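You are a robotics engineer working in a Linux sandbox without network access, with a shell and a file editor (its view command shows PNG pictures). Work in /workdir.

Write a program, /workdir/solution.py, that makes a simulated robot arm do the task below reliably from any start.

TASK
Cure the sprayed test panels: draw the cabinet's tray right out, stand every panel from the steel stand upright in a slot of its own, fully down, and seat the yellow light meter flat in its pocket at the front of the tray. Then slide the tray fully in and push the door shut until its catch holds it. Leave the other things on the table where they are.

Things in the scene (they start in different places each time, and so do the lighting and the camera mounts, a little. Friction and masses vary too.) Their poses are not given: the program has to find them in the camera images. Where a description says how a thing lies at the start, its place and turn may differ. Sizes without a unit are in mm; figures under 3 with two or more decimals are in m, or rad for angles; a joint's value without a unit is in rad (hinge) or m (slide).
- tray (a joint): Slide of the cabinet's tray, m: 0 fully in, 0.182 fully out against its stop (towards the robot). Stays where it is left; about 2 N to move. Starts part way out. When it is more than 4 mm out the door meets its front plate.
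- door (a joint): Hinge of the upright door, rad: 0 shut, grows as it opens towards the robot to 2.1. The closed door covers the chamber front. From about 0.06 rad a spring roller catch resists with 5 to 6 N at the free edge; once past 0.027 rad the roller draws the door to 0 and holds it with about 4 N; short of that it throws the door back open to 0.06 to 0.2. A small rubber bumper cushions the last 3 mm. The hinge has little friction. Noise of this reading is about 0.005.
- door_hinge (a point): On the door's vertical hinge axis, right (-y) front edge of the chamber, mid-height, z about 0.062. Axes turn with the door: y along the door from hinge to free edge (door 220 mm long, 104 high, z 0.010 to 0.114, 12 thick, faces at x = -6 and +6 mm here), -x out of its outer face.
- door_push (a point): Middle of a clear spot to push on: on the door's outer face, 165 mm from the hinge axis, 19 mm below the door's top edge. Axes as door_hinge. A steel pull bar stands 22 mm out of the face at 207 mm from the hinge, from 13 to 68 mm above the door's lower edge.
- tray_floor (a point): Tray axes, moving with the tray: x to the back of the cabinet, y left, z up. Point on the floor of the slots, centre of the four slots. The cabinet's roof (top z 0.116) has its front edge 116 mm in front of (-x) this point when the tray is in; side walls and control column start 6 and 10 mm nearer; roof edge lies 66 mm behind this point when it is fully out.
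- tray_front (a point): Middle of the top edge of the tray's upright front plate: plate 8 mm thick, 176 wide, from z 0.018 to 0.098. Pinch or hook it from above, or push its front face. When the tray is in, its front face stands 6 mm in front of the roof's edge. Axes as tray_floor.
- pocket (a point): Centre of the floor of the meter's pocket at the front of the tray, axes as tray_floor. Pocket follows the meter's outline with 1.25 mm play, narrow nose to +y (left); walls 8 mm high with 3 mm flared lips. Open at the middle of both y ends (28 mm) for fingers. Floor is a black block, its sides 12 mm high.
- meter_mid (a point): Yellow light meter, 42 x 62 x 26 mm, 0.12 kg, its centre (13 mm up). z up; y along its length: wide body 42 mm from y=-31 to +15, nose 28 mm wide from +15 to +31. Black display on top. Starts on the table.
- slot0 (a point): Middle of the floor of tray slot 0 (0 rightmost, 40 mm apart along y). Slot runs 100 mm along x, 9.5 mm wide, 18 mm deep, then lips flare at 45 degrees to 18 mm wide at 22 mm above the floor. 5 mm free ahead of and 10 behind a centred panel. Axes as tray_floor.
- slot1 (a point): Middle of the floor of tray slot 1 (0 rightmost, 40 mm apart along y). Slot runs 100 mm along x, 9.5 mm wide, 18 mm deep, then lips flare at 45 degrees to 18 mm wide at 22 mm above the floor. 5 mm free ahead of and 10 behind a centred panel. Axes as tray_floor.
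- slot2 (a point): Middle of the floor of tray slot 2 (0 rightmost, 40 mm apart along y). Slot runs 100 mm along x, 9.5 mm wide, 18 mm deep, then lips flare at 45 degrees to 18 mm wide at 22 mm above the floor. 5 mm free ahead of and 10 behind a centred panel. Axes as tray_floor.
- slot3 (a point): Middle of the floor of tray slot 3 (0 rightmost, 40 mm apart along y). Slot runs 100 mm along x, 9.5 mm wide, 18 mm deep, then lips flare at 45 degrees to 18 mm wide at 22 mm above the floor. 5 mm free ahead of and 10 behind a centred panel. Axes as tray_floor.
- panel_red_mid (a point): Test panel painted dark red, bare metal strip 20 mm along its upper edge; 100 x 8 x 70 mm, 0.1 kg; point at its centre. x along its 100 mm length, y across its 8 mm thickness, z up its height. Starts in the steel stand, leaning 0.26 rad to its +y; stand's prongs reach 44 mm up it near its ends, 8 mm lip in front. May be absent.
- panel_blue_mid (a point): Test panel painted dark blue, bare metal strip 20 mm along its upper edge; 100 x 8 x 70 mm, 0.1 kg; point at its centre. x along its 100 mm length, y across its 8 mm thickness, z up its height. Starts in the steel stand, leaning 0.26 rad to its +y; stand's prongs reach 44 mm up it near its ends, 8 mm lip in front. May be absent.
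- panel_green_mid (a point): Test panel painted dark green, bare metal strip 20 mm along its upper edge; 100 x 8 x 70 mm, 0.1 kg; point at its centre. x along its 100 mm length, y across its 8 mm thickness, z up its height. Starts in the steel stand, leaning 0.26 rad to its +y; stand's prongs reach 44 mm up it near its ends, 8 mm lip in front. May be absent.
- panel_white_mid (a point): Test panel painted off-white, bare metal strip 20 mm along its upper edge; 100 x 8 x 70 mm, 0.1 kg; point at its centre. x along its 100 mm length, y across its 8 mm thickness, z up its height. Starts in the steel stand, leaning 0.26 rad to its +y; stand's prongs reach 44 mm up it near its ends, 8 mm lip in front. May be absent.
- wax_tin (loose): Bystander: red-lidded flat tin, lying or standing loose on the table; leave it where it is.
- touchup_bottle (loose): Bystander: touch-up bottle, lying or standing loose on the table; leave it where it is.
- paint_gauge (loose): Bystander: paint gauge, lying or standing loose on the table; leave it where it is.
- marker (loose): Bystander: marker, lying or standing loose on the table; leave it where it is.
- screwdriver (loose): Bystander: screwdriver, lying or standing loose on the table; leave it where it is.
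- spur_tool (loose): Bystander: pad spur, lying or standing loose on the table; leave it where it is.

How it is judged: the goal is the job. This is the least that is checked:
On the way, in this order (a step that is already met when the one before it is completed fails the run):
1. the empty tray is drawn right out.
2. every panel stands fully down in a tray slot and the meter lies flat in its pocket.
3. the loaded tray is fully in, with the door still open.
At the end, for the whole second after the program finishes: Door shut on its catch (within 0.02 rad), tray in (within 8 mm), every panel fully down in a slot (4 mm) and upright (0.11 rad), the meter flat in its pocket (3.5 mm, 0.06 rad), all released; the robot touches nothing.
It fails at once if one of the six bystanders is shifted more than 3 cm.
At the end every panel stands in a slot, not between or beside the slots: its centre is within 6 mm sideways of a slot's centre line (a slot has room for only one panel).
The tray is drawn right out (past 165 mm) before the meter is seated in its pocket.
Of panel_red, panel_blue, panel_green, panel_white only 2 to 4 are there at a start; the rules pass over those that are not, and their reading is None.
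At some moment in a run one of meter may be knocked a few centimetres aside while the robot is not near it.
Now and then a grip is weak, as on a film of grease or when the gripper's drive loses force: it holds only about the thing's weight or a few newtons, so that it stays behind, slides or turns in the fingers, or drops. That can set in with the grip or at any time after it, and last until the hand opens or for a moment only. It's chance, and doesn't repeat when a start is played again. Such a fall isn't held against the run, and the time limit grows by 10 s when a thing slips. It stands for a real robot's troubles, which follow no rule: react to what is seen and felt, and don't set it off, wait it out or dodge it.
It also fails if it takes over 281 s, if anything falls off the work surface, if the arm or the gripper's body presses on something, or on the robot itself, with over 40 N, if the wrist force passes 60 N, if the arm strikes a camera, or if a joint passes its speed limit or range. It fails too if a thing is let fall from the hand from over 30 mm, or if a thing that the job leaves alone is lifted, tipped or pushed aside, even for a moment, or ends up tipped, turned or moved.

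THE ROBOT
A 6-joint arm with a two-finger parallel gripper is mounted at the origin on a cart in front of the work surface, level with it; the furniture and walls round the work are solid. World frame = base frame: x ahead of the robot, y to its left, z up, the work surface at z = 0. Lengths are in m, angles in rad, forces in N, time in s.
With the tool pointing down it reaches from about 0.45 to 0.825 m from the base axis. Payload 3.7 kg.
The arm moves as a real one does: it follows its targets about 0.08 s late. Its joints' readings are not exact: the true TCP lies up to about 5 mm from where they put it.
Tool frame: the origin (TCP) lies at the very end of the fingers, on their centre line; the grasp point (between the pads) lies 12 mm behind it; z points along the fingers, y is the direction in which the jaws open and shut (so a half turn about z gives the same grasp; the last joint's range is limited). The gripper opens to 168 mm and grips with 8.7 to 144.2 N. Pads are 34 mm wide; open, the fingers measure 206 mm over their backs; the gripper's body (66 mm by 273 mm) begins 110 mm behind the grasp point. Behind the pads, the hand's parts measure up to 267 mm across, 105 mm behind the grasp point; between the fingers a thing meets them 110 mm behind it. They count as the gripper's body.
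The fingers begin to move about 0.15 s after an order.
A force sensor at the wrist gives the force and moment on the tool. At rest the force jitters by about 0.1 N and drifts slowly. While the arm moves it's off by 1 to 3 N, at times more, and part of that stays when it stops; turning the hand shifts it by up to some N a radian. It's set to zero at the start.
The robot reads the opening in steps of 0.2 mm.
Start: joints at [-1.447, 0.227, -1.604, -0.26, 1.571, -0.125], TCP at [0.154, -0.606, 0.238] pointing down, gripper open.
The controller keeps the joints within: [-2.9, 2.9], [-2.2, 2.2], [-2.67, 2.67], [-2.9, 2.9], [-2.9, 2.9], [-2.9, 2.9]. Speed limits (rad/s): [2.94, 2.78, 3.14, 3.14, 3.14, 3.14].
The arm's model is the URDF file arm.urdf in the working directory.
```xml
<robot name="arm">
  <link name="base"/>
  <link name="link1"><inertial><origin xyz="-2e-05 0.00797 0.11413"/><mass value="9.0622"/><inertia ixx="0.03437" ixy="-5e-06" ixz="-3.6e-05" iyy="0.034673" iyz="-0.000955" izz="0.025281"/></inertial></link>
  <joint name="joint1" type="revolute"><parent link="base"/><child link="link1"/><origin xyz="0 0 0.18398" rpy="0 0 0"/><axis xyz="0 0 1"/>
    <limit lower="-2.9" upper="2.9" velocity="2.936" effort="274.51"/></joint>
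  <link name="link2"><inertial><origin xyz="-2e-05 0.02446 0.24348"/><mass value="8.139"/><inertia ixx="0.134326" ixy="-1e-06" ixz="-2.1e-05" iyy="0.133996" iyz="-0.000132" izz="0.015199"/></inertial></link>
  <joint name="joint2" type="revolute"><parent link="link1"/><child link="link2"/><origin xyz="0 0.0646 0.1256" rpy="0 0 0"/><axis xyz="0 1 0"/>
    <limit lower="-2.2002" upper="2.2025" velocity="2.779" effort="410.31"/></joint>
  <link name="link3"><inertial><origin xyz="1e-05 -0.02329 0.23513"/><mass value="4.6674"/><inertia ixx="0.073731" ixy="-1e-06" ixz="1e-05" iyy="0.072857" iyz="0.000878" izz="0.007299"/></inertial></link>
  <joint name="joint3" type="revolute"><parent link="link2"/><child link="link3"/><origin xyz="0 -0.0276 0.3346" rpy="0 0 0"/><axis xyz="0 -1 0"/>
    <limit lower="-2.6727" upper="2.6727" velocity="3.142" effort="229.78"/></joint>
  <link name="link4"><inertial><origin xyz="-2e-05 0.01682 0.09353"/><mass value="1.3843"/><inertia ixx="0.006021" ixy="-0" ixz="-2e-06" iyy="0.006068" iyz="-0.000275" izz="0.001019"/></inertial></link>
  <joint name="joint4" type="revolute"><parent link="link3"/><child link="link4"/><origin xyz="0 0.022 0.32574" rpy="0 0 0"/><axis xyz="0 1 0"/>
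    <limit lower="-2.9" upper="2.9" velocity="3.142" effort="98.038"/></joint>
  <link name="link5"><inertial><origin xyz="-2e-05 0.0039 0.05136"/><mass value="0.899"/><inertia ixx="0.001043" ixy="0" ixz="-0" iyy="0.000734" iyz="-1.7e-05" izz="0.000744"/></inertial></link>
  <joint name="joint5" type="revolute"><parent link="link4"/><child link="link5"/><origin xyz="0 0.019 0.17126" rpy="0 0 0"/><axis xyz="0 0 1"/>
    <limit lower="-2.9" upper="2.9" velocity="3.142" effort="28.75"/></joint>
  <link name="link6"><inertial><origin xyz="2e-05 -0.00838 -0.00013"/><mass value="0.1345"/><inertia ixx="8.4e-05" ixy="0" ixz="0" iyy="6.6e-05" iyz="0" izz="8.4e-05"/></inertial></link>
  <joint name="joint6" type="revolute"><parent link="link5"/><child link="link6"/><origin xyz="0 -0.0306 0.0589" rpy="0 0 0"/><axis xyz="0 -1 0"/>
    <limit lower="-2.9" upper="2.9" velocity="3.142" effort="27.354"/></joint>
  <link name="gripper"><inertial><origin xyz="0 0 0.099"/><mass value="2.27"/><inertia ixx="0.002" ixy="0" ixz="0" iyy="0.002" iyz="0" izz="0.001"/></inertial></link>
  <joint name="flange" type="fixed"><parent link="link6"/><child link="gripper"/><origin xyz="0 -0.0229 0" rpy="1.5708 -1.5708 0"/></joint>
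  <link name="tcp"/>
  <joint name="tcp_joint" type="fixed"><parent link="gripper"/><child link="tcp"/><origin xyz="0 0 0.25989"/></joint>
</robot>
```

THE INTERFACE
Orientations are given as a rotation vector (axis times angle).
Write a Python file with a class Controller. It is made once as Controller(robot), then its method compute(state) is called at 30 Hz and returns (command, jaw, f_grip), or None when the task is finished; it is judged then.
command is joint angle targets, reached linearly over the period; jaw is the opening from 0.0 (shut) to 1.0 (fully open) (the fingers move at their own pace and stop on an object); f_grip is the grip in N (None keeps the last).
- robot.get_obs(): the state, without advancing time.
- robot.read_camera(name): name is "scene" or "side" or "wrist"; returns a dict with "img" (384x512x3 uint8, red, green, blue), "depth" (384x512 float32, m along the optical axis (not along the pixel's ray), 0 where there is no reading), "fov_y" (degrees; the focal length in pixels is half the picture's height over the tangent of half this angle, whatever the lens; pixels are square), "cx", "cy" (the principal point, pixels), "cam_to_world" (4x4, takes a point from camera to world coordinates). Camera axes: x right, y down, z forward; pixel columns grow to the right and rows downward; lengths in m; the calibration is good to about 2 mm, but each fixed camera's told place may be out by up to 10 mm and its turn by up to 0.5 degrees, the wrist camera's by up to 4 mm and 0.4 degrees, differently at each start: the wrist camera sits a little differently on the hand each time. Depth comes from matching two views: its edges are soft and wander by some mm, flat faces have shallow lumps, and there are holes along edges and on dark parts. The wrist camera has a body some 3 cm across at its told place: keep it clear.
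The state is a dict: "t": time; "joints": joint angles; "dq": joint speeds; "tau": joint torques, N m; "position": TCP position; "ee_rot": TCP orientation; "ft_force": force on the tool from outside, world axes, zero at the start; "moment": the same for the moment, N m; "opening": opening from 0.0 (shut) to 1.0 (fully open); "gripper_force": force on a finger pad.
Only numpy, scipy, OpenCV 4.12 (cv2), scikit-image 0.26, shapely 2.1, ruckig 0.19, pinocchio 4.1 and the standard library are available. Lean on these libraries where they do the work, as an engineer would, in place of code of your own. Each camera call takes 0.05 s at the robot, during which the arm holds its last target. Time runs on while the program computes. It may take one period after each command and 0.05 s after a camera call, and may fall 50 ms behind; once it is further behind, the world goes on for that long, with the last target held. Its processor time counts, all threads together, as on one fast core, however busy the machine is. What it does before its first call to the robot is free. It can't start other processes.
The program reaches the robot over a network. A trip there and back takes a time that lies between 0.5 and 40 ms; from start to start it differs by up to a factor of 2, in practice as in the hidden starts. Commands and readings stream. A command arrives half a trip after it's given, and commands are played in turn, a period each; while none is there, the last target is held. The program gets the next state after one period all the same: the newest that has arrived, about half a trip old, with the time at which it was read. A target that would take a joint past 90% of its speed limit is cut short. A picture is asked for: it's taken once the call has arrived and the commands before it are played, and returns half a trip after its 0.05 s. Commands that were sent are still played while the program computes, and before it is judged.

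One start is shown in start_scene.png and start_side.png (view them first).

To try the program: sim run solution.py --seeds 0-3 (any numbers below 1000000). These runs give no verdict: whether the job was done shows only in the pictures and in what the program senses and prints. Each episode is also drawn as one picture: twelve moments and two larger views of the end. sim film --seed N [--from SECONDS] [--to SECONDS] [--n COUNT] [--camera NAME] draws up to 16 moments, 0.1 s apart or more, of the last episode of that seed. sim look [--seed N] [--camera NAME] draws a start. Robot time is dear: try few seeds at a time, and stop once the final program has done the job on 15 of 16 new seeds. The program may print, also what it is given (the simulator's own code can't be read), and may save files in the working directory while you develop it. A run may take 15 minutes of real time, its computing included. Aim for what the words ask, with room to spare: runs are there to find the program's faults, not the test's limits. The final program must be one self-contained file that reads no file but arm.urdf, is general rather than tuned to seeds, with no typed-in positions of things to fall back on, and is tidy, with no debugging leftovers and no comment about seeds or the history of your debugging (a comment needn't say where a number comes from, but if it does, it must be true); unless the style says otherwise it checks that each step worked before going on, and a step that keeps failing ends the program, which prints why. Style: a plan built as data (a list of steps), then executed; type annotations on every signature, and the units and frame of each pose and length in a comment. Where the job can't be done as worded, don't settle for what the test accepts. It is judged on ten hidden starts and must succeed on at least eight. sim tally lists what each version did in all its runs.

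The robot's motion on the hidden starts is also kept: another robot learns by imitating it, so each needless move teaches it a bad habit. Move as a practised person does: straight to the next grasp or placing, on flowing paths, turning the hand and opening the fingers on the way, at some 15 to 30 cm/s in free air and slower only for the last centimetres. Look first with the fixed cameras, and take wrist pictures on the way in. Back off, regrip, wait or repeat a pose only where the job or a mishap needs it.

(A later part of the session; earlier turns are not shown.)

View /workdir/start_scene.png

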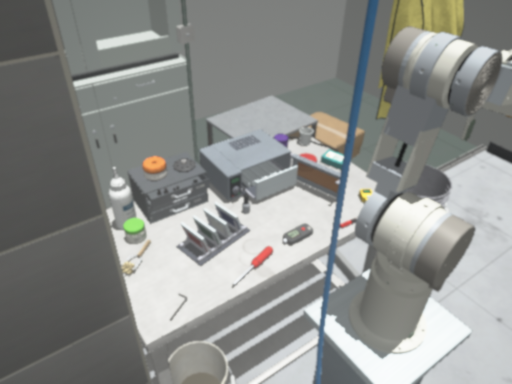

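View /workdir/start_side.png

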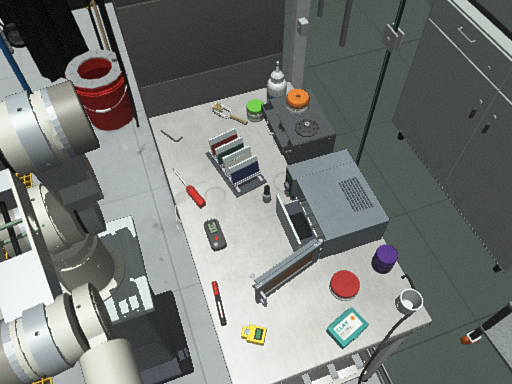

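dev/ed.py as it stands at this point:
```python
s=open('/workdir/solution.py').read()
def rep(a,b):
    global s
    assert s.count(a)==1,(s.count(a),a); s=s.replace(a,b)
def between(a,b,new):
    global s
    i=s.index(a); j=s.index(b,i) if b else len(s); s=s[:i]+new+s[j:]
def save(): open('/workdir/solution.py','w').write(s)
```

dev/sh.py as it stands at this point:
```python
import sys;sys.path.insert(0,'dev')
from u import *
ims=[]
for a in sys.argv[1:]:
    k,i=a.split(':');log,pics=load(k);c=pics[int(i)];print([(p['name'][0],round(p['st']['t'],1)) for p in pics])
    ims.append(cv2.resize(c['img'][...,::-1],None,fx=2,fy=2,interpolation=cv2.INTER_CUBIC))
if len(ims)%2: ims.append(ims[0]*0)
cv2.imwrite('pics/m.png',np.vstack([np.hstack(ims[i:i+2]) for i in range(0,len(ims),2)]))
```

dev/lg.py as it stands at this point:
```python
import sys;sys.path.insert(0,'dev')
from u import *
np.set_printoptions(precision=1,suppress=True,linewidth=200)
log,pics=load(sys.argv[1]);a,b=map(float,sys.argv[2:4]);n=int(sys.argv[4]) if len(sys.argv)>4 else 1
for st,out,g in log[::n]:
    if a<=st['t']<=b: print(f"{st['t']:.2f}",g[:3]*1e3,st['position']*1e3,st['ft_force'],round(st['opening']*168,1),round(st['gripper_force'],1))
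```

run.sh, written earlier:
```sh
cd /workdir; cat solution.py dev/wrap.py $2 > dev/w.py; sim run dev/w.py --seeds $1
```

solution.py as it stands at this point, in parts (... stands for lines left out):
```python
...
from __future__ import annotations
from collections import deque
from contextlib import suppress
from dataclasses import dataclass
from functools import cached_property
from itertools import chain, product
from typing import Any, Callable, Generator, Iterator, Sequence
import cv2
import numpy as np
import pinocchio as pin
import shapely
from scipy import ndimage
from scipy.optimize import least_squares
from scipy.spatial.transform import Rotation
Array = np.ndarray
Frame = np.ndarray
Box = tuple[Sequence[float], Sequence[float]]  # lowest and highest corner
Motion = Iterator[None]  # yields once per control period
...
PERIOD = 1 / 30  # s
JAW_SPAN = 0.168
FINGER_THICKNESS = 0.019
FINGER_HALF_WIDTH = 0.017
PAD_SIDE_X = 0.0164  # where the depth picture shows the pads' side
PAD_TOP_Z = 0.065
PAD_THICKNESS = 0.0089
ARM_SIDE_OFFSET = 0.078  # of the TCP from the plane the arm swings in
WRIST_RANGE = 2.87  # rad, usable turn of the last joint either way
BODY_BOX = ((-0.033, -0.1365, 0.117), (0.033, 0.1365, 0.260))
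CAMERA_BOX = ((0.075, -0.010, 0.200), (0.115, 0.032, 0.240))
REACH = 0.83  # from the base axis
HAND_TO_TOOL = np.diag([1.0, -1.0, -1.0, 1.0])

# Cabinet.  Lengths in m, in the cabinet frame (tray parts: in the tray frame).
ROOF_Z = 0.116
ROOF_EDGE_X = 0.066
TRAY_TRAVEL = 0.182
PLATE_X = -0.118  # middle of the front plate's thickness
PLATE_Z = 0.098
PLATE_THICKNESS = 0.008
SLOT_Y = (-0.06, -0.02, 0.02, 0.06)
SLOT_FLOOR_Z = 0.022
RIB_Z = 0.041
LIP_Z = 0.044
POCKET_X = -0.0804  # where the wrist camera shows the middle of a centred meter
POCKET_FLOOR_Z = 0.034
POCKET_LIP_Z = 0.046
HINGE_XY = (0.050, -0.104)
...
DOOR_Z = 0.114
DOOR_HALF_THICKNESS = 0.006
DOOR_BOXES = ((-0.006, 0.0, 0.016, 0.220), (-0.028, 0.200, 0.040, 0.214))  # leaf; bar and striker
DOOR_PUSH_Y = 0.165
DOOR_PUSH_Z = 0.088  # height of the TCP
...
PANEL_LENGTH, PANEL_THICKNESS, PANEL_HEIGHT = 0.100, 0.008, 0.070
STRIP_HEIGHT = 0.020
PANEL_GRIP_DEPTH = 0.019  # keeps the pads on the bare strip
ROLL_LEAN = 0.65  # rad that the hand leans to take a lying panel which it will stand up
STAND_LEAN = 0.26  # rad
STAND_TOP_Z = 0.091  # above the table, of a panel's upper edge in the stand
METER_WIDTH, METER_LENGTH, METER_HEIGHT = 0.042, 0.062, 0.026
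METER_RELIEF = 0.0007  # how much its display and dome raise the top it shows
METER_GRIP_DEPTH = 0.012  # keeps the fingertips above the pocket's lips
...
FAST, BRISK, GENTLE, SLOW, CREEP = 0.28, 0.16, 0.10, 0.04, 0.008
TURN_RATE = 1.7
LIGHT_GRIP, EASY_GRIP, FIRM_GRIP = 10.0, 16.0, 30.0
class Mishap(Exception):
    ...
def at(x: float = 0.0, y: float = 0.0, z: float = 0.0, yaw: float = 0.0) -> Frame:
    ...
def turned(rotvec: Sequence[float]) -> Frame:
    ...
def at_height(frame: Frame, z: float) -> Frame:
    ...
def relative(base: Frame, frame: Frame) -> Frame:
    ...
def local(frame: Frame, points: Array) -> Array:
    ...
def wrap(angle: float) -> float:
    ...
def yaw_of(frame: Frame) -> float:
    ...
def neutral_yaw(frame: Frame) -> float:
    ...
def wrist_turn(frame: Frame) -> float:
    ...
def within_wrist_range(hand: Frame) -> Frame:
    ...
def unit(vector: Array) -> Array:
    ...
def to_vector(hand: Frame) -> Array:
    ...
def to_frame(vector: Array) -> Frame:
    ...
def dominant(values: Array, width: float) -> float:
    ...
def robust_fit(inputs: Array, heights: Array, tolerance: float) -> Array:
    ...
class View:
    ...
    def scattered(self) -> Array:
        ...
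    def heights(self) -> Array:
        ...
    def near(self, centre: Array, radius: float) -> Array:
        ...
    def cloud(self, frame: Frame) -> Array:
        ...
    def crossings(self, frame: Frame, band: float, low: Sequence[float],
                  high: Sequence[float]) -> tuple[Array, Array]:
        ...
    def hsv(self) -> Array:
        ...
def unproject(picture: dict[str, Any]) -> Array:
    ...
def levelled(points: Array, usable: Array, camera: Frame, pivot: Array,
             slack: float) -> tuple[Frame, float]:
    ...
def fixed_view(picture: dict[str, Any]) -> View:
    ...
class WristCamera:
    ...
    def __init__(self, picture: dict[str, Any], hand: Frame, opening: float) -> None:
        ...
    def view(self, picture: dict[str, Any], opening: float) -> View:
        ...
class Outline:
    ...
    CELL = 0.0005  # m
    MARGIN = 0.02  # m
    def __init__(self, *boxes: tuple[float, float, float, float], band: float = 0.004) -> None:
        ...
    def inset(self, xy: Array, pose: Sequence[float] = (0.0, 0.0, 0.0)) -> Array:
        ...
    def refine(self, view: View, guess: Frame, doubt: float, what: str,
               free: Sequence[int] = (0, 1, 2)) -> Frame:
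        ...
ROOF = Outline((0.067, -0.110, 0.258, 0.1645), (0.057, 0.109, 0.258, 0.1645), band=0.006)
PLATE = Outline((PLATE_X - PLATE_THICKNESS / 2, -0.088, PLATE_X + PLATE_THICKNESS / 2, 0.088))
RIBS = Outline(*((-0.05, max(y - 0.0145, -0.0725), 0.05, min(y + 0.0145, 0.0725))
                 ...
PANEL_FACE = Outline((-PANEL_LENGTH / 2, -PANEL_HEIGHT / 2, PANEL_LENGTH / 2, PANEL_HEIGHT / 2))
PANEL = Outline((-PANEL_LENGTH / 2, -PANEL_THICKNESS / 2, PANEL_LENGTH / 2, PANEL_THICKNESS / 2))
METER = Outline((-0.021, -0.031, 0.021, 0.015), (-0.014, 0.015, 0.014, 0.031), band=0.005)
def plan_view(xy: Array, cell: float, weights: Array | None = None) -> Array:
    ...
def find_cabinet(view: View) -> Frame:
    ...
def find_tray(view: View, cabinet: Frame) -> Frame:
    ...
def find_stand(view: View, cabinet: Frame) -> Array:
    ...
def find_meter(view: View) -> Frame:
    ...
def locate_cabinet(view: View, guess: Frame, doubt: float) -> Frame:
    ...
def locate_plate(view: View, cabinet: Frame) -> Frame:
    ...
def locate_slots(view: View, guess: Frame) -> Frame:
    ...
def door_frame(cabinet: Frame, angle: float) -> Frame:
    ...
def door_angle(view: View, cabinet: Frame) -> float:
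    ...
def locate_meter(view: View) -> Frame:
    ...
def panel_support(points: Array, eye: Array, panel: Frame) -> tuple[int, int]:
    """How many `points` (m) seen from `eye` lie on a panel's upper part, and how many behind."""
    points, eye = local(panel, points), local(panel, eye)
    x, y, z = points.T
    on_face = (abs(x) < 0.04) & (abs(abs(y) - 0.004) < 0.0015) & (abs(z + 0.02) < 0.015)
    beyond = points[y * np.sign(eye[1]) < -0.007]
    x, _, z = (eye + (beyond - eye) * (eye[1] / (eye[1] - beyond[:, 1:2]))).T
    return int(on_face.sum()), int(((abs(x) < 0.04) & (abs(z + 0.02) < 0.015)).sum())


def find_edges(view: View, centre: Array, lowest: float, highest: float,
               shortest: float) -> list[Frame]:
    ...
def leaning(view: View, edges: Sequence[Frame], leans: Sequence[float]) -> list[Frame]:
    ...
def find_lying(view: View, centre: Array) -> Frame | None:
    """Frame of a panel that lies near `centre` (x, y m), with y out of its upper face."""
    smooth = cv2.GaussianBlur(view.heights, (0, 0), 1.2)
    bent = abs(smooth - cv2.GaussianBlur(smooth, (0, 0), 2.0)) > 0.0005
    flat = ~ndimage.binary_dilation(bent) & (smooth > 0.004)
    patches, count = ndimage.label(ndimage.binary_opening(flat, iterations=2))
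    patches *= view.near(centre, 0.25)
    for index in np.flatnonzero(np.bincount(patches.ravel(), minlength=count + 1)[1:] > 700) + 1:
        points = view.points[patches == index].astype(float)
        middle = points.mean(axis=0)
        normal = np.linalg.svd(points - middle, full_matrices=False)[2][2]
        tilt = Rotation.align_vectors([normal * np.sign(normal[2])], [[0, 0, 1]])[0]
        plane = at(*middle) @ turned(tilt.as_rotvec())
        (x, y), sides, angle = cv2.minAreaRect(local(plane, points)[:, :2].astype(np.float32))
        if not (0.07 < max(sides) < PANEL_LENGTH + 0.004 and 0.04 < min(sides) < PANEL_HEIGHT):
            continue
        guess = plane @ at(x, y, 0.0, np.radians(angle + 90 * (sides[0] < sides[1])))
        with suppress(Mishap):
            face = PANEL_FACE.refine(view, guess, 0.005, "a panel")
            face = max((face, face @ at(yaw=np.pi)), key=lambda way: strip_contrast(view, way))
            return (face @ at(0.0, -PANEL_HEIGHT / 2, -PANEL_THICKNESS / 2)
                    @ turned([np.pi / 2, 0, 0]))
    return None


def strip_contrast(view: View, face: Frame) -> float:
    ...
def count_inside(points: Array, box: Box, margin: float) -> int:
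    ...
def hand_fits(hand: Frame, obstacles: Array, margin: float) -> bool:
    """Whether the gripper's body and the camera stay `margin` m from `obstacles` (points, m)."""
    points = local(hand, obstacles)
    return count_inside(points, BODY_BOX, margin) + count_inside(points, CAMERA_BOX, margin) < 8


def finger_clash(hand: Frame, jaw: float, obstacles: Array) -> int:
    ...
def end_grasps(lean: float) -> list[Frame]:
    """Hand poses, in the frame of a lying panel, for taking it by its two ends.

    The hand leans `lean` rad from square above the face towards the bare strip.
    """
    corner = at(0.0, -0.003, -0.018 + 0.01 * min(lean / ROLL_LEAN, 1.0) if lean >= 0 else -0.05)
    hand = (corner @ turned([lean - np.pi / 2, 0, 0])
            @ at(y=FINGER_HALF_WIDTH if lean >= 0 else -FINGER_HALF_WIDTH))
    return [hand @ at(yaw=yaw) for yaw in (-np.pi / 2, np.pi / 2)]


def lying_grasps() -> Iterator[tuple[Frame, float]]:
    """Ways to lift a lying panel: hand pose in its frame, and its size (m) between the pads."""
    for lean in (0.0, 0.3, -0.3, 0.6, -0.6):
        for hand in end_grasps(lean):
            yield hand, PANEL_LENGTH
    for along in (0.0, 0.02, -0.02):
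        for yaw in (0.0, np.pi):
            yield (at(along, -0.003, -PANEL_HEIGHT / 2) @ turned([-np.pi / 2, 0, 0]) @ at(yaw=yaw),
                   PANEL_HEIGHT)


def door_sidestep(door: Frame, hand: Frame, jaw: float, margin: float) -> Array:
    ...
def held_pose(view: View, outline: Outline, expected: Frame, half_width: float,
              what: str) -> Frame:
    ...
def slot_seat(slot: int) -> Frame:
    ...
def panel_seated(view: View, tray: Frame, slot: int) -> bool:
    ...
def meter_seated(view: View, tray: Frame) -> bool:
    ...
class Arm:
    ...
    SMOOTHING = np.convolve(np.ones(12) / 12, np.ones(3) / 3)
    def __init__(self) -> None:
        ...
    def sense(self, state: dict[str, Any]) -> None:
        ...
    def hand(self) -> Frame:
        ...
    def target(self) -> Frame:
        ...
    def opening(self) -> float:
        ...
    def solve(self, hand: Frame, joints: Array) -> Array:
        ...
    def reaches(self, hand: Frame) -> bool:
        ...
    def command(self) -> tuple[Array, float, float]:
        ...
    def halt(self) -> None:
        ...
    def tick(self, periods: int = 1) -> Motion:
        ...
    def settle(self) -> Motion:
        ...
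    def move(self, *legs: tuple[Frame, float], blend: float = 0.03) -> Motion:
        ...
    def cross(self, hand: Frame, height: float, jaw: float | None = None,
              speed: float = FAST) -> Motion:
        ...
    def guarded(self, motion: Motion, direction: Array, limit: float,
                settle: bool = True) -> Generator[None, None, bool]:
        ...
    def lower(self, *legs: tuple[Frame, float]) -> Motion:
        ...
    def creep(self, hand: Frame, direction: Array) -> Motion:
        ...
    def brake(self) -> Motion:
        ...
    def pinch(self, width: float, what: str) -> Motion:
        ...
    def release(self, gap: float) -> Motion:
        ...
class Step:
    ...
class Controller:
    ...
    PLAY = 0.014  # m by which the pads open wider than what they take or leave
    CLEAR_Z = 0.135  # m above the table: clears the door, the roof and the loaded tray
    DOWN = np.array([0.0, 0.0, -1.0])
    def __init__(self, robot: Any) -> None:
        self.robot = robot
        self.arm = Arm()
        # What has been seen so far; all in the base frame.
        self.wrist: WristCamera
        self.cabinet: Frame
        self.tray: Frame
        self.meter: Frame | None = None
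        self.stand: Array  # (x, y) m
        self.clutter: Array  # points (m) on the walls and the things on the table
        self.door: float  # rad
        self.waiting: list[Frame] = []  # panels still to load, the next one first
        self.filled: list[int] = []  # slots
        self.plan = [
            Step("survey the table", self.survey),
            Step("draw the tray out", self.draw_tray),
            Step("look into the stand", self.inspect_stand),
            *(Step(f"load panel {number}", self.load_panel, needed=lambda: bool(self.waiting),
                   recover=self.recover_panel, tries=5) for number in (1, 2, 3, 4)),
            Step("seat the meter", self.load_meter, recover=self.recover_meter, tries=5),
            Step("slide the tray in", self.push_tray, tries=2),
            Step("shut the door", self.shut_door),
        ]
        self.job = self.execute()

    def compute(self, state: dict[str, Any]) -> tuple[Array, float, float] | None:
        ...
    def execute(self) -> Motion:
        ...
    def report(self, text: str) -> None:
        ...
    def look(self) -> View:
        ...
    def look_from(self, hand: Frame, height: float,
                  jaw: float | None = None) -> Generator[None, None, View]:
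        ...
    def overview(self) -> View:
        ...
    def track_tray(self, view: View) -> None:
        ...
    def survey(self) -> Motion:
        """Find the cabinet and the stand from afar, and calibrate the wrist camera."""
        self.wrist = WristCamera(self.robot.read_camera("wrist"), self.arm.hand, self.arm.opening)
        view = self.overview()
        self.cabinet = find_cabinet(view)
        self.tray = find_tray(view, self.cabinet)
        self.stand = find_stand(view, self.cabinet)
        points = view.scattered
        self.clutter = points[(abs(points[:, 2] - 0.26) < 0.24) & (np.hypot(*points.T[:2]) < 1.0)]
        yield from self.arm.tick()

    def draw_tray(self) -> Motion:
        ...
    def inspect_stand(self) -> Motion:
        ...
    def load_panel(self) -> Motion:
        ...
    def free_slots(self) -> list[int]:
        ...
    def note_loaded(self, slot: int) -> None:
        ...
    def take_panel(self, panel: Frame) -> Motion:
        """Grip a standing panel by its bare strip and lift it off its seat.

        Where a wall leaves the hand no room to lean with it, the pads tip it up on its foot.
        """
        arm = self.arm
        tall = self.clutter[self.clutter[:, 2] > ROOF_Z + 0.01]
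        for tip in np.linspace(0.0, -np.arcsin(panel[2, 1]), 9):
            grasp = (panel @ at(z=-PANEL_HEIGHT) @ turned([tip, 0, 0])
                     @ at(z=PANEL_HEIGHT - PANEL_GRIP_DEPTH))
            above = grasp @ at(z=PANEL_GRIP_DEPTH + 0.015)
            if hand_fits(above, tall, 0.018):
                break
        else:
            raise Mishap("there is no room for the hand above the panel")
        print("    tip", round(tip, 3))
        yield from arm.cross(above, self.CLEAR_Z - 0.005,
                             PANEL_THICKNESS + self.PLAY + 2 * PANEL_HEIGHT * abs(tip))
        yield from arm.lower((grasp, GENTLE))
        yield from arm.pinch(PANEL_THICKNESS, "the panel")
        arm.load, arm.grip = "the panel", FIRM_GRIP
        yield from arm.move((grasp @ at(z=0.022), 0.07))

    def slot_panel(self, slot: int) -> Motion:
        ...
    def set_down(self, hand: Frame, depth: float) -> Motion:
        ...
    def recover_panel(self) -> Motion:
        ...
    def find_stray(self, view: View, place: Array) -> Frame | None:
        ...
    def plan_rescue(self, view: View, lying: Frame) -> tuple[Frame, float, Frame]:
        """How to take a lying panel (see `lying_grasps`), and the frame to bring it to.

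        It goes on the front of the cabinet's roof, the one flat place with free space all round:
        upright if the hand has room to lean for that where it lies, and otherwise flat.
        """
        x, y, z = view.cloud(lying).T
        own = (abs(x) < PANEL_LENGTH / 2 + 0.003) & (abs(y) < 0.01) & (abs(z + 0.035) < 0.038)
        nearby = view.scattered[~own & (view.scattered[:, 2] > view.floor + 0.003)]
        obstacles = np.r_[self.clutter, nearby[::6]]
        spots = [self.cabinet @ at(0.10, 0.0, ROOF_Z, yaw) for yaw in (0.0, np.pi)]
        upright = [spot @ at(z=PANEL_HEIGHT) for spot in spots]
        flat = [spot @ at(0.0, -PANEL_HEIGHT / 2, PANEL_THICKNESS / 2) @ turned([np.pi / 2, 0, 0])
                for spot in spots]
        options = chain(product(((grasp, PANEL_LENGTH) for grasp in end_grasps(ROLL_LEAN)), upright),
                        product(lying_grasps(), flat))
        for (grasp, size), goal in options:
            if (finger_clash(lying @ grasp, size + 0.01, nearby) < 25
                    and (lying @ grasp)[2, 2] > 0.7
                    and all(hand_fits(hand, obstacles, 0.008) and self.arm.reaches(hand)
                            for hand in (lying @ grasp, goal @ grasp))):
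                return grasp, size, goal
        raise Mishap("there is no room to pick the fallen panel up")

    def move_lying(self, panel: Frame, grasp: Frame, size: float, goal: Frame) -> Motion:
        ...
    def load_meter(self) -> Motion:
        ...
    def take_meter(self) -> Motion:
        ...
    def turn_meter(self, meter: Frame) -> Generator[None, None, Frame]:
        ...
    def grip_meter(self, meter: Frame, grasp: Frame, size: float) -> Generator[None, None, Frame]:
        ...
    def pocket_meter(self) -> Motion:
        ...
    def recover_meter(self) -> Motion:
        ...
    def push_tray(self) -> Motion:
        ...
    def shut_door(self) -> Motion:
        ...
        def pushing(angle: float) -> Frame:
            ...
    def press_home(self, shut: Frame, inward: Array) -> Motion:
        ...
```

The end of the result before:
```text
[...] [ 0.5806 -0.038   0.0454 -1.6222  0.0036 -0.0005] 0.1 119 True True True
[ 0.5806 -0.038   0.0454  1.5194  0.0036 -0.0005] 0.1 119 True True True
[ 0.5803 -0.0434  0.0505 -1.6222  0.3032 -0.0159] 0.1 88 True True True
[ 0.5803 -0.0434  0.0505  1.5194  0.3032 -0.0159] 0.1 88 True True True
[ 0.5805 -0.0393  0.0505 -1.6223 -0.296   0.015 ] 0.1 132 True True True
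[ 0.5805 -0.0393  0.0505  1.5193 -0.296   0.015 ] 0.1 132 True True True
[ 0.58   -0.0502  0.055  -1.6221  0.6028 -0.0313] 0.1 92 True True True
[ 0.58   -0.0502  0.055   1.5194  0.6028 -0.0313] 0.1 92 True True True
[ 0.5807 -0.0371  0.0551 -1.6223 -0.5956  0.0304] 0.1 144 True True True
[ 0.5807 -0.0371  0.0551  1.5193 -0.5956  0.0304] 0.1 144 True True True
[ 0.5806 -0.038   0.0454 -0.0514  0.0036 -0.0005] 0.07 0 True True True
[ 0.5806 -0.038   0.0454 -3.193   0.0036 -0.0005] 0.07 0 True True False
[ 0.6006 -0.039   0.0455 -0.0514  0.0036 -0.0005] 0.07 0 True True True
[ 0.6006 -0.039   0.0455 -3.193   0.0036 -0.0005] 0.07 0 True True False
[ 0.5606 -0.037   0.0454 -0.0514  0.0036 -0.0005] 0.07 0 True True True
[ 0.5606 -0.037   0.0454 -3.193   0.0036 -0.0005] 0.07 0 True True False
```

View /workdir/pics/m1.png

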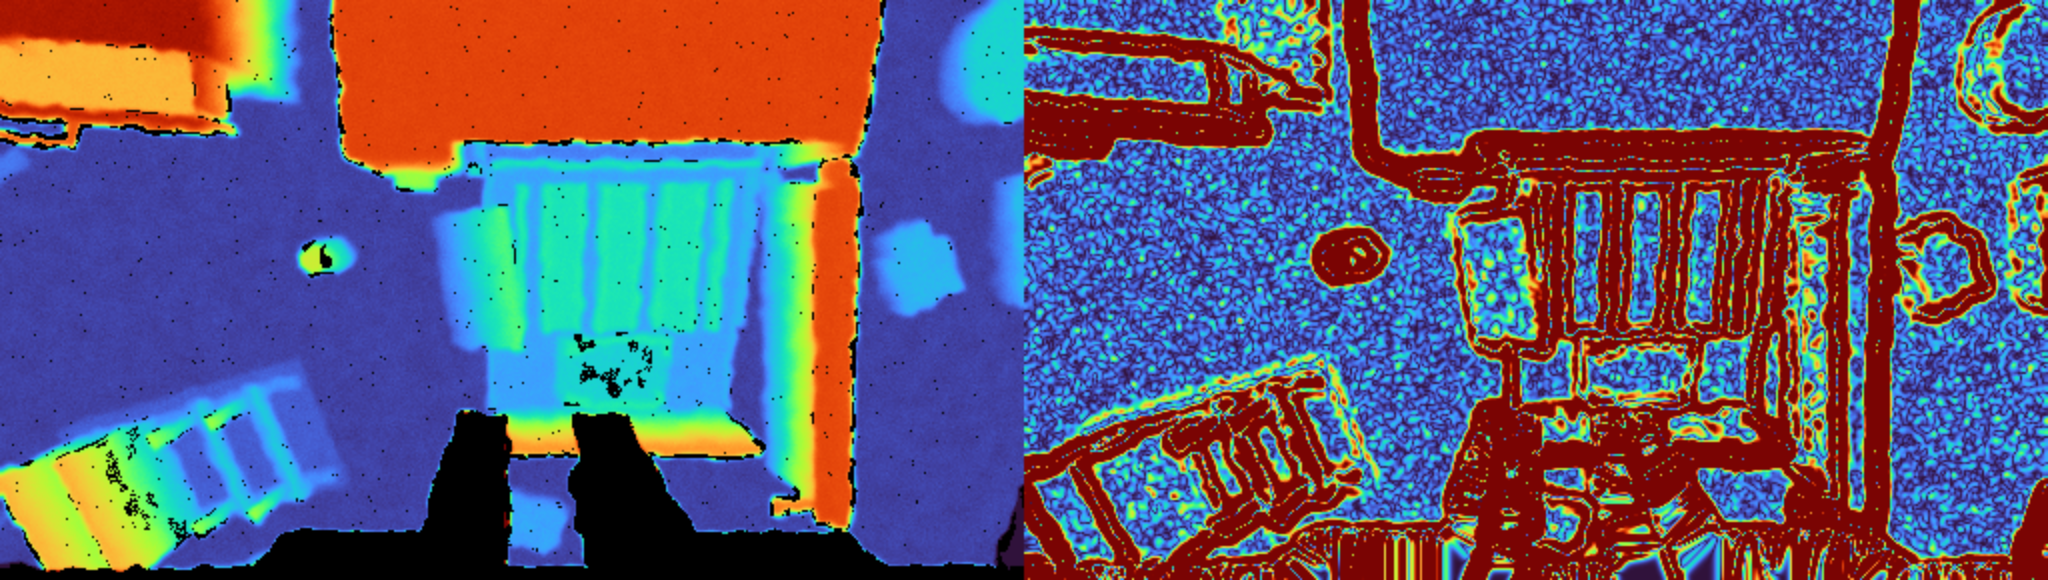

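```bash
cd /workdir; python - <<'E'
import sys;sys.path.insert(0,'dev')
from ed import *
rep("(0, 0), 2.0)) > 0.0005","(0, 0), 2.0)) > 0.0008")
rep("""BODY_BOX = ((-0.033, -0.1365, 0.117), (0.033, 0.1365, 0.260))
CAMERA_BOX = ((0.075, -0.010, 0.200), (0.115, 0.032, 0.240))
""","""HAND_BOXES = (((-0.033, -0.1365, 0.122), (0.033, 0.1365, 0.260)),  # gripper's body
              ((-0.028, -0.105, 0.117), (0.028, 0.105, 0.122)),  # fingers' carriages
              ((0.075, -0.010, 0.200), (0.115, 0.032, 0.240)))  # camera
""")
rep("count_inside(points, BODY_BOX, margin) + count_inside(points, CAMERA_BOX, margin) < 8","sum(count_inside(points, box, margin) for box in HAND_BOXES) < 8")
rep("""        self.clutter = points[(abs(points[:, 2] - 0.26) < 0.24) & (np.hypot(*points.T[:2]) < 1.0)]
""","""        self.tall = points[(points[:, 2] > self.CLEAR_Z) & (np.hypot(*points.T[:2]) < 1.0)]
""")
rep("self.clutter: Array  # points (m) on the walls and the things on the table","self.tall: Array  # points (m) on walls and other things that the hand cannot pass over")
rep("""        tall = self.clutter[self.clutter[:, 2] > ROOF_Z + 0.01]
""","")
rep("hand_fits(above, tall,","hand_fits(above, self.tall,")
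rep("""        obstacles = np.r_[self.clutter, nearby[::6]]
""","")
rep("""all(hand_fits(hand, obstacles, 0.008) and self.arm.reaches(hand)
""","""all(hand_fits(hand, nearby[::6], 0.001) and hand_fits(hand, self.tall, 0.015)
                            and self.arm.reaches(hand)
""")
rep("corner = at(0.0, -0.003,","corner = at(0.0, -0.0025,")
rep("at(along, -0.003,","at(along, -0.0025,")
s2="(abs(z + 0.02) < 0.015)"
import ed; ed.s=ed.s.replace(s2,"(abs(z + 0.025) < 0.02)")
save()
E
sed -i 's/c.clutter/c.tall/' dev/t12.py; export OMP_NUM_THREADS=1 OPENBLAS_NUM_THREADS=1; python dev/t11.py | grep -v "^   t"; cat dev/inj.py > dev/i2.py; cat >> dev/i2.py <<'E'
NFILLED=0
FRAC=lambda s:[-.05,.05,.2,.35,.5,.65][int(s.stand[1]*2000+s.stand[0]*400)%6]
_i=Controller.__init__
def _init(s,r):
    _i(s,r); del s.plan[4:]
Controller.__init__=_init
E
bash dev/run.sh 20,22,24,26 dev/i2.py > dev/out2.txt; grep -vE "tip|stop \[|printed" dev/out2.txt
```

```text
29057 shift [np.float64(0.4), np.float64(0.4)]
   [ 0.5806 -0.038   0.0459 -0.0512  0.0032 -0.0003] 0.07 [ 0.6848 -0.0735  0.1177 -0.0513  0.      0.    ] 0.0
28811 shift [np.float64(0.5), np.float64(0.3), np.float64(0.5), np.float64(0.4)]
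   [ 0.5911 -0.0015  0.0457  0.7993  0.0013  0.0079] 0.07 [ 0.6761 -0.0644  0.1176 -0.0109  0.      0.    ] 0.0
27743 shift [np.float64(0.4), np.float64(0.4), np.float64(0.5)]
28375 shift [np.float64(0.4), np.float64(0.4)]
  standing [ 0.4541  0.1402  0.091  -0.2312 -0.2533  0.0587] [ 0.4558  0.1398  0.0916 -0.2253 -0.2534  0.0581]
30244 shift [np.float64(0.4), np.float64(0.4)]
   [ 0.5049  0.0192  0.0249  0.4606 -0.4618 -0.2249] 0.1 [ 0.6851 -0.0707  0.1172  1.6125  0.      0.    ] 0.0
27232 shift [np.float64(0.3), np.float64(0.5)]
   [ 0.5205  0.0457  0.0011 -1.8623  0.0039 -0.0002] 0.1 [ 0.6818 -0.0998  0.1174 -1.5121  0.      0.    ] 0.0
28413 shift [np.float64(0.4), np.float64(0.4), np.float64(0.4), np.float64(0.5)]
   [ 0.555   0.0751  0.0011 -1.734   0.0028 -0.0026] 0.1 [ 0.6885 -0.0574  0.1174 -1.5632  0.      0.    ] 0.0
29294 shift [np.float64(0.4), np.float64(0.4), np.float64(0.4), np.float64(0.4)]
   [0.5903 0.0026 0.0456 0.9225 0.0006 0.0061] 0.07 [ 0.6609 -0.0452  0.1175 -0.0611  0.      0.    ] 0.0
29933 shift [np.float64(0.4), np.float64(0.4)]
  standing [ 0.4926  0.3173  0.0912 -0.0051 -0.208   0.0014] [ 0.4956  0.3163  0.0915 -0.0118 -0.26    0.0031]
seed 20: ran (30.18 s, 0.23 s of it while the program computed)
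  peaks (forces smoothed over 0.04 s; joint_speed as a share of its limit): {'wrist_N': 16.63, 'joint_speed': 0.36}
    rec 29057
      0.3 s  survey the table: done
        pinch 11 0.0081 10.0 [ 0.7  0.6 -0.7]
      6.6 s  draw the tray out: done
        panels 2 [(0.44, 0.1818, 0.0915, -0.185, -0.26), (0.4484, 0.2254, 0.0913, -0.174, -0.26)]
      8.3 s  look into the stand: done
        pinch 11 0.0079 10.0 [-2.6  0.7  4.4]
    frac 0.65
    inject 11.275 [0.53969174 0.05278925 0.17618738]
     11.8 s  load panel 1: the panel slipped out of the hand
        lying [[0.999, 0.004, -0.044, 0.581], [-0.044, 0.0, -0.999, -0.074], [-0.004, 1.0, 0.001, 0.048]]
        rescue [ 0.583 -0.039  0.046 -0.044 -0.     0.004] 0.07 [ 0.684 -0.075  0.117 -0.045  0.     0.   ]
        pinch 10 0.07 10.0 [-0.2 -0.4 -0.1]
     24.0 s  load panel 1: cannot find the panel
     25.6 s  load panel 1: cannot find the panel
     27.0 s  load panel 1: cannot find the panel
     28.2 s  load panel 1: cannot find the panel
     28.9 s  giving up: could not load panel 1 in 5 tries
seed 22: ran (30.16 s, 0.26 s of it while the program computed)
  peaks (forces smoothed over 0.04 s; joint_speed as a share of its limit): {'wrist_N': 17.54, 'joint_speed': 0.32}
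    rec 27743
      0.3 s  survey the table: done
        pinch 11 0.0079 10.0 [ 0.5 -0.6 -0.3]
      6.6 s  draw the tray out: done
        panels 3 [(0.4235, 0.1896, 0.0913, 0.335, -0.26), (0.3946, 0.2739, 0.0915, 0.33, -0.26), (0.38, 0.3164, 0.0911, 0.337, -0.26)]
      8.6 s  look into the stand: done
        pinch 11 0.0079 10.0 [0.3 0.1 0. ]
    frac 0.35
    inject 11.4083 [0.48632529 0.10854701 0.17756655]
     11.9 s  load panel 1: the panel slipped out of the hand
        lying [[0.78, -0.011, 0.626, 0.605], [0.475, 0.661, -0.581, -0.024], [-0.407, 0.751, 0.521, 0.06]]
        rescue [ 0.583 -0.005  0.04   0.68  -0.722 -0.012] 0.07 [ 0.688 -0.077  0.117  0.047  0.     0.   ]
        pinch 10 0.07 10.0 [-0.2  0.3 -0.1]
     24.0 s  load panel 1: cannot find the panel
     25.6 s  load panel 1: cannot find the panel
     27.0 s  load panel 1: cannot find the panel
     28.2 s  load panel 1: cannot find the panel
     28.9 s  giving up: could not load panel 1 in 5 tries
seed 24: stopped at 16.60 s: the force at the wrist passed 60 N (16.6 s, 0.27 s of it while the program computed)
  peaks (forces smoothed over 0.04 s; joint_speed as a share of its limit): {'wrist_N': 64.84, 'joint_speed': 0.35}
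    rec 30244
      0.3 s  survey the table: done
        pinch 11 0.0079 10.0 [ 0.7  1.2 -0.4]
      6.9 s  draw the tray out: done
        panels 2 [(0.5246, 0.2282, 0.0914, -0.3, -0.26), (0.5526, 0.313, 0.0914, -0.294, -0.26)]
      8.8 s  look into the stand: done
        pinch 11 0.0079 10.0 [-2.6  1.5  4.8]
    frac 0.2
    inject 11.4583 [0.54026004 0.17167523 0.17756401]
     12.0 s  load panel 1: the panel slipped out of the hand
        lying [[0.446, -0.181, -0.877, 0.471], [-0.797, 0.366, -0.481, 0.014], [0.408, 0.913, 0.019, 0.024]]
        rescue [ 0.502  0.029  0.021  0.506 -0.378 -0.186] 0.1 [ 0.685 -0.073  0.117  1.62   0.     0.   ]
     16.6 s  load panel 1: the fingers met something on the way down
seed 26: ran (19.36 s, 0.57 s of it while the program computed)
  peaks (forces smoothed over 0.04 s; joint_speed as a share of its limit): {'wrist_N': 18.02, 'joint_speed': 0.29}
    rec 28413
      0.3 s  survey the table: done
        pinch 11 0.0081 10.0 [ 0.8 -0.3 -1.2]
      6.7 s  draw the tray out: done
        panels 4 [(0.4901, 0.2006, 0.0914, -0.081, -0.26), (0.4969, 0.2446, 0.0914, -0.08, -0.26), (0.5004, 0.2891, 0.0915, -0.087, -0.26), (0.5003, 0.3341, 0.0915, -0.088, -0.26)]
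      8.6 s  look into the stand: done
        pinch 11 0.0079 10.0 [-3.3  1.   5.8]
    frac 0.05
    inject 11.0833 [0.49893762 0.18705328 0.1607045 ]
     11.6 s  load panel 1: the panel slipped out of the hand
        lying [[0.999, -0.002, -0.047, 0.585], [-0.047, -0.003, -0.999, 0.035], [0.002, 1.0, -0.003, 0.004]]
     13.2 s  load panel 1: there is no room to pick the fallen panel up
        lying [[0.999, 0.002, -0.053, 0.585], [-0.053, -0.006, -0.999, 0.035], [-0.002, 1.0, -0.006, 0.003]]
     14.7 s  load panel 1: there is no room to pick the fallen panel up
        lying [[0.999, -0.001, -0.047, 0.585], [-0.047, -0.006, -0.999, 0.035], [0.001, 1.0, -0.006, 0.003]]
     16.0 s  load panel 1: there is no room to pick the fallen panel up
        lying [[0.998, -0.001, -0.055, 0.584], [-0.055, -0.003, -0.998, 0.035], [0.0, 1.0, -0.003, 0.003]]
     17.4 s  load panel 1: there is no room to pick the fallen panel up
     18.1 s  giving up: could not load panel 1 in 5 tries
seed 20 drawn, picture: /workdir/pics/film_40_20.png
seed 22 drawn, picture: /workdir/pics/film_40_22.png
seed 24 drawn, picture: /workdir/pics/film_40_24.png
seed 26 drawn, picture: /workdir/pics/film_40_26.png
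4 run
```

```bash
cd /workdir; python dev/sh.py 29057:6 27743:6 30244:5 28413:5; python dev/lg.py 30244 15.2 16.6 2;  sim film --seed 24 --from 14 --to 16.6 --n 8 --camera wrist
```

View /workdir/pics/m.png

View /workdir/pics/film_40_24.png

```text
[('w', 0.0), ('s', 0.0), ('w', 3.2), ('w', 6.6), ('w', 8.3), ('w', 13.6), ('w', 24.0), ('w', 25.6), ('w', 27.0), ('w', 28.2)]
[('w', 0.0), ('s', 0.0), ('w', 3.2), ('w', 6.6), ('w', 8.6), ('w', 13.7), ('w', 24.0), ('w', 25.6), ('w', 27.0), ('w', 28.2)]
[('w', 0.0), ('s', 0.0), ('w', 3.3), ('w', 6.9), ('w', 8.8), ('w', 13.8)]
[('w', 0.0), ('s', 0.0), ('w', 3.4), ('w', 6.7), ('w', 8.6), ('w', 13.2), ('w', 14.7), ('w', 16.0), ('w', 17.4)]
15.22 [492.8  47.7  66.4] [491.7  48.5  78.6] [ 0.4 -0.4 -0.9] 110.0 0.0
15.29 [493.3  46.8  63.9] [491.3  48.4  71.8] [ 0.4 -0.3 -0.8] 110.0 0.0
15.36 [493.8  45.8  61.5] [491.2  48.4  67.3] [ 0.2 -0.3 -0.9] 110.0 0.0
15.43 [494.3  44.8  59. ] [491.6  48.3  65.1] [ 0.3  0.3 -1. ] 110.0 0.0
15.49 [494.8  43.8  56.5] [492.4  47.9  64.6] [ 0.4  0.1 -0.5] 110.0 0.0
15.56 [495.3  42.8  54.1] [493.4  47.5  64.9] [ 0.4 -0.1  0.5] 110.0 0.0
15.62 [495.8  41.8  51.6] [494.4  46.8  64.7] [ 0.4 -0.1  0.7] 110.0 0.0
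15.69 [496.2  40.8  49.1] [494.9  45.9  63.1] [0.6 0.2 0.7] 110.0 0.0
15.76 [496.7  39.8  46.7] [495.1  44.8  60.3] [ 0.4 -0.   0.8] 110.0 0.0
15.82 [497.2  38.8  44.2] [495.   43.5  56.9] [0.4 0.1 0.6] 110.0 0.0
15.89 [497.7  37.8  41.7] [494.9  42.3  53.6] [ 0.4 -0.3 -0.1] 110.0 0.0
15.96 [498.2  36.9  39.3] [495.   41.1  50.7] [ 0.  -0.5 -0.2] 110.0 0.0
16.02 [498.7  35.9  36.8] [495.5  40.3  48.2] [ 0.1 -0.  -0.3] 110.0 0.0
16.09 [499.2  34.9  34.3] [496.3  39.4  46. ] [ 0.2 -0.4  0.4] 110.0 0.0
16.16 [499.7  33.9  31.9] [497.   38.5  43.7] [ 0.4 -0.2  0.1] 110.0 0.0
16.23 [500.2  32.9  29.4] [497.6  37.6  41.4] [ 0.  -0.1  0.4] 110.0 0.0
16.29 [500.6  31.9  26.9] [498.2  36.6  38.9] [ 0.3 -0.  -0.1] 110.0 0.0
16.36 [501.1  30.9  24.5] [498.7  35.7  36.5] [ 0.6  0.2 -0.3] 110.0 0.0
16.43 [501.6  29.9  22. ] [499.2  34.7  34. ] [ 0.3 -0.2 -0.3] 110.0 0.0
16.49 [501.9  29.4  20.8] [499.7  33.7  31.6] [ 0.4 -0.4  0.5] 110.0 0.0
16.56 [500.2  32.9  29.1] [500.2  32.9  29.1] [-9.4  4.  18.7] 110.0 10.3
picture: /workdir/pics/part_2_24.png
```

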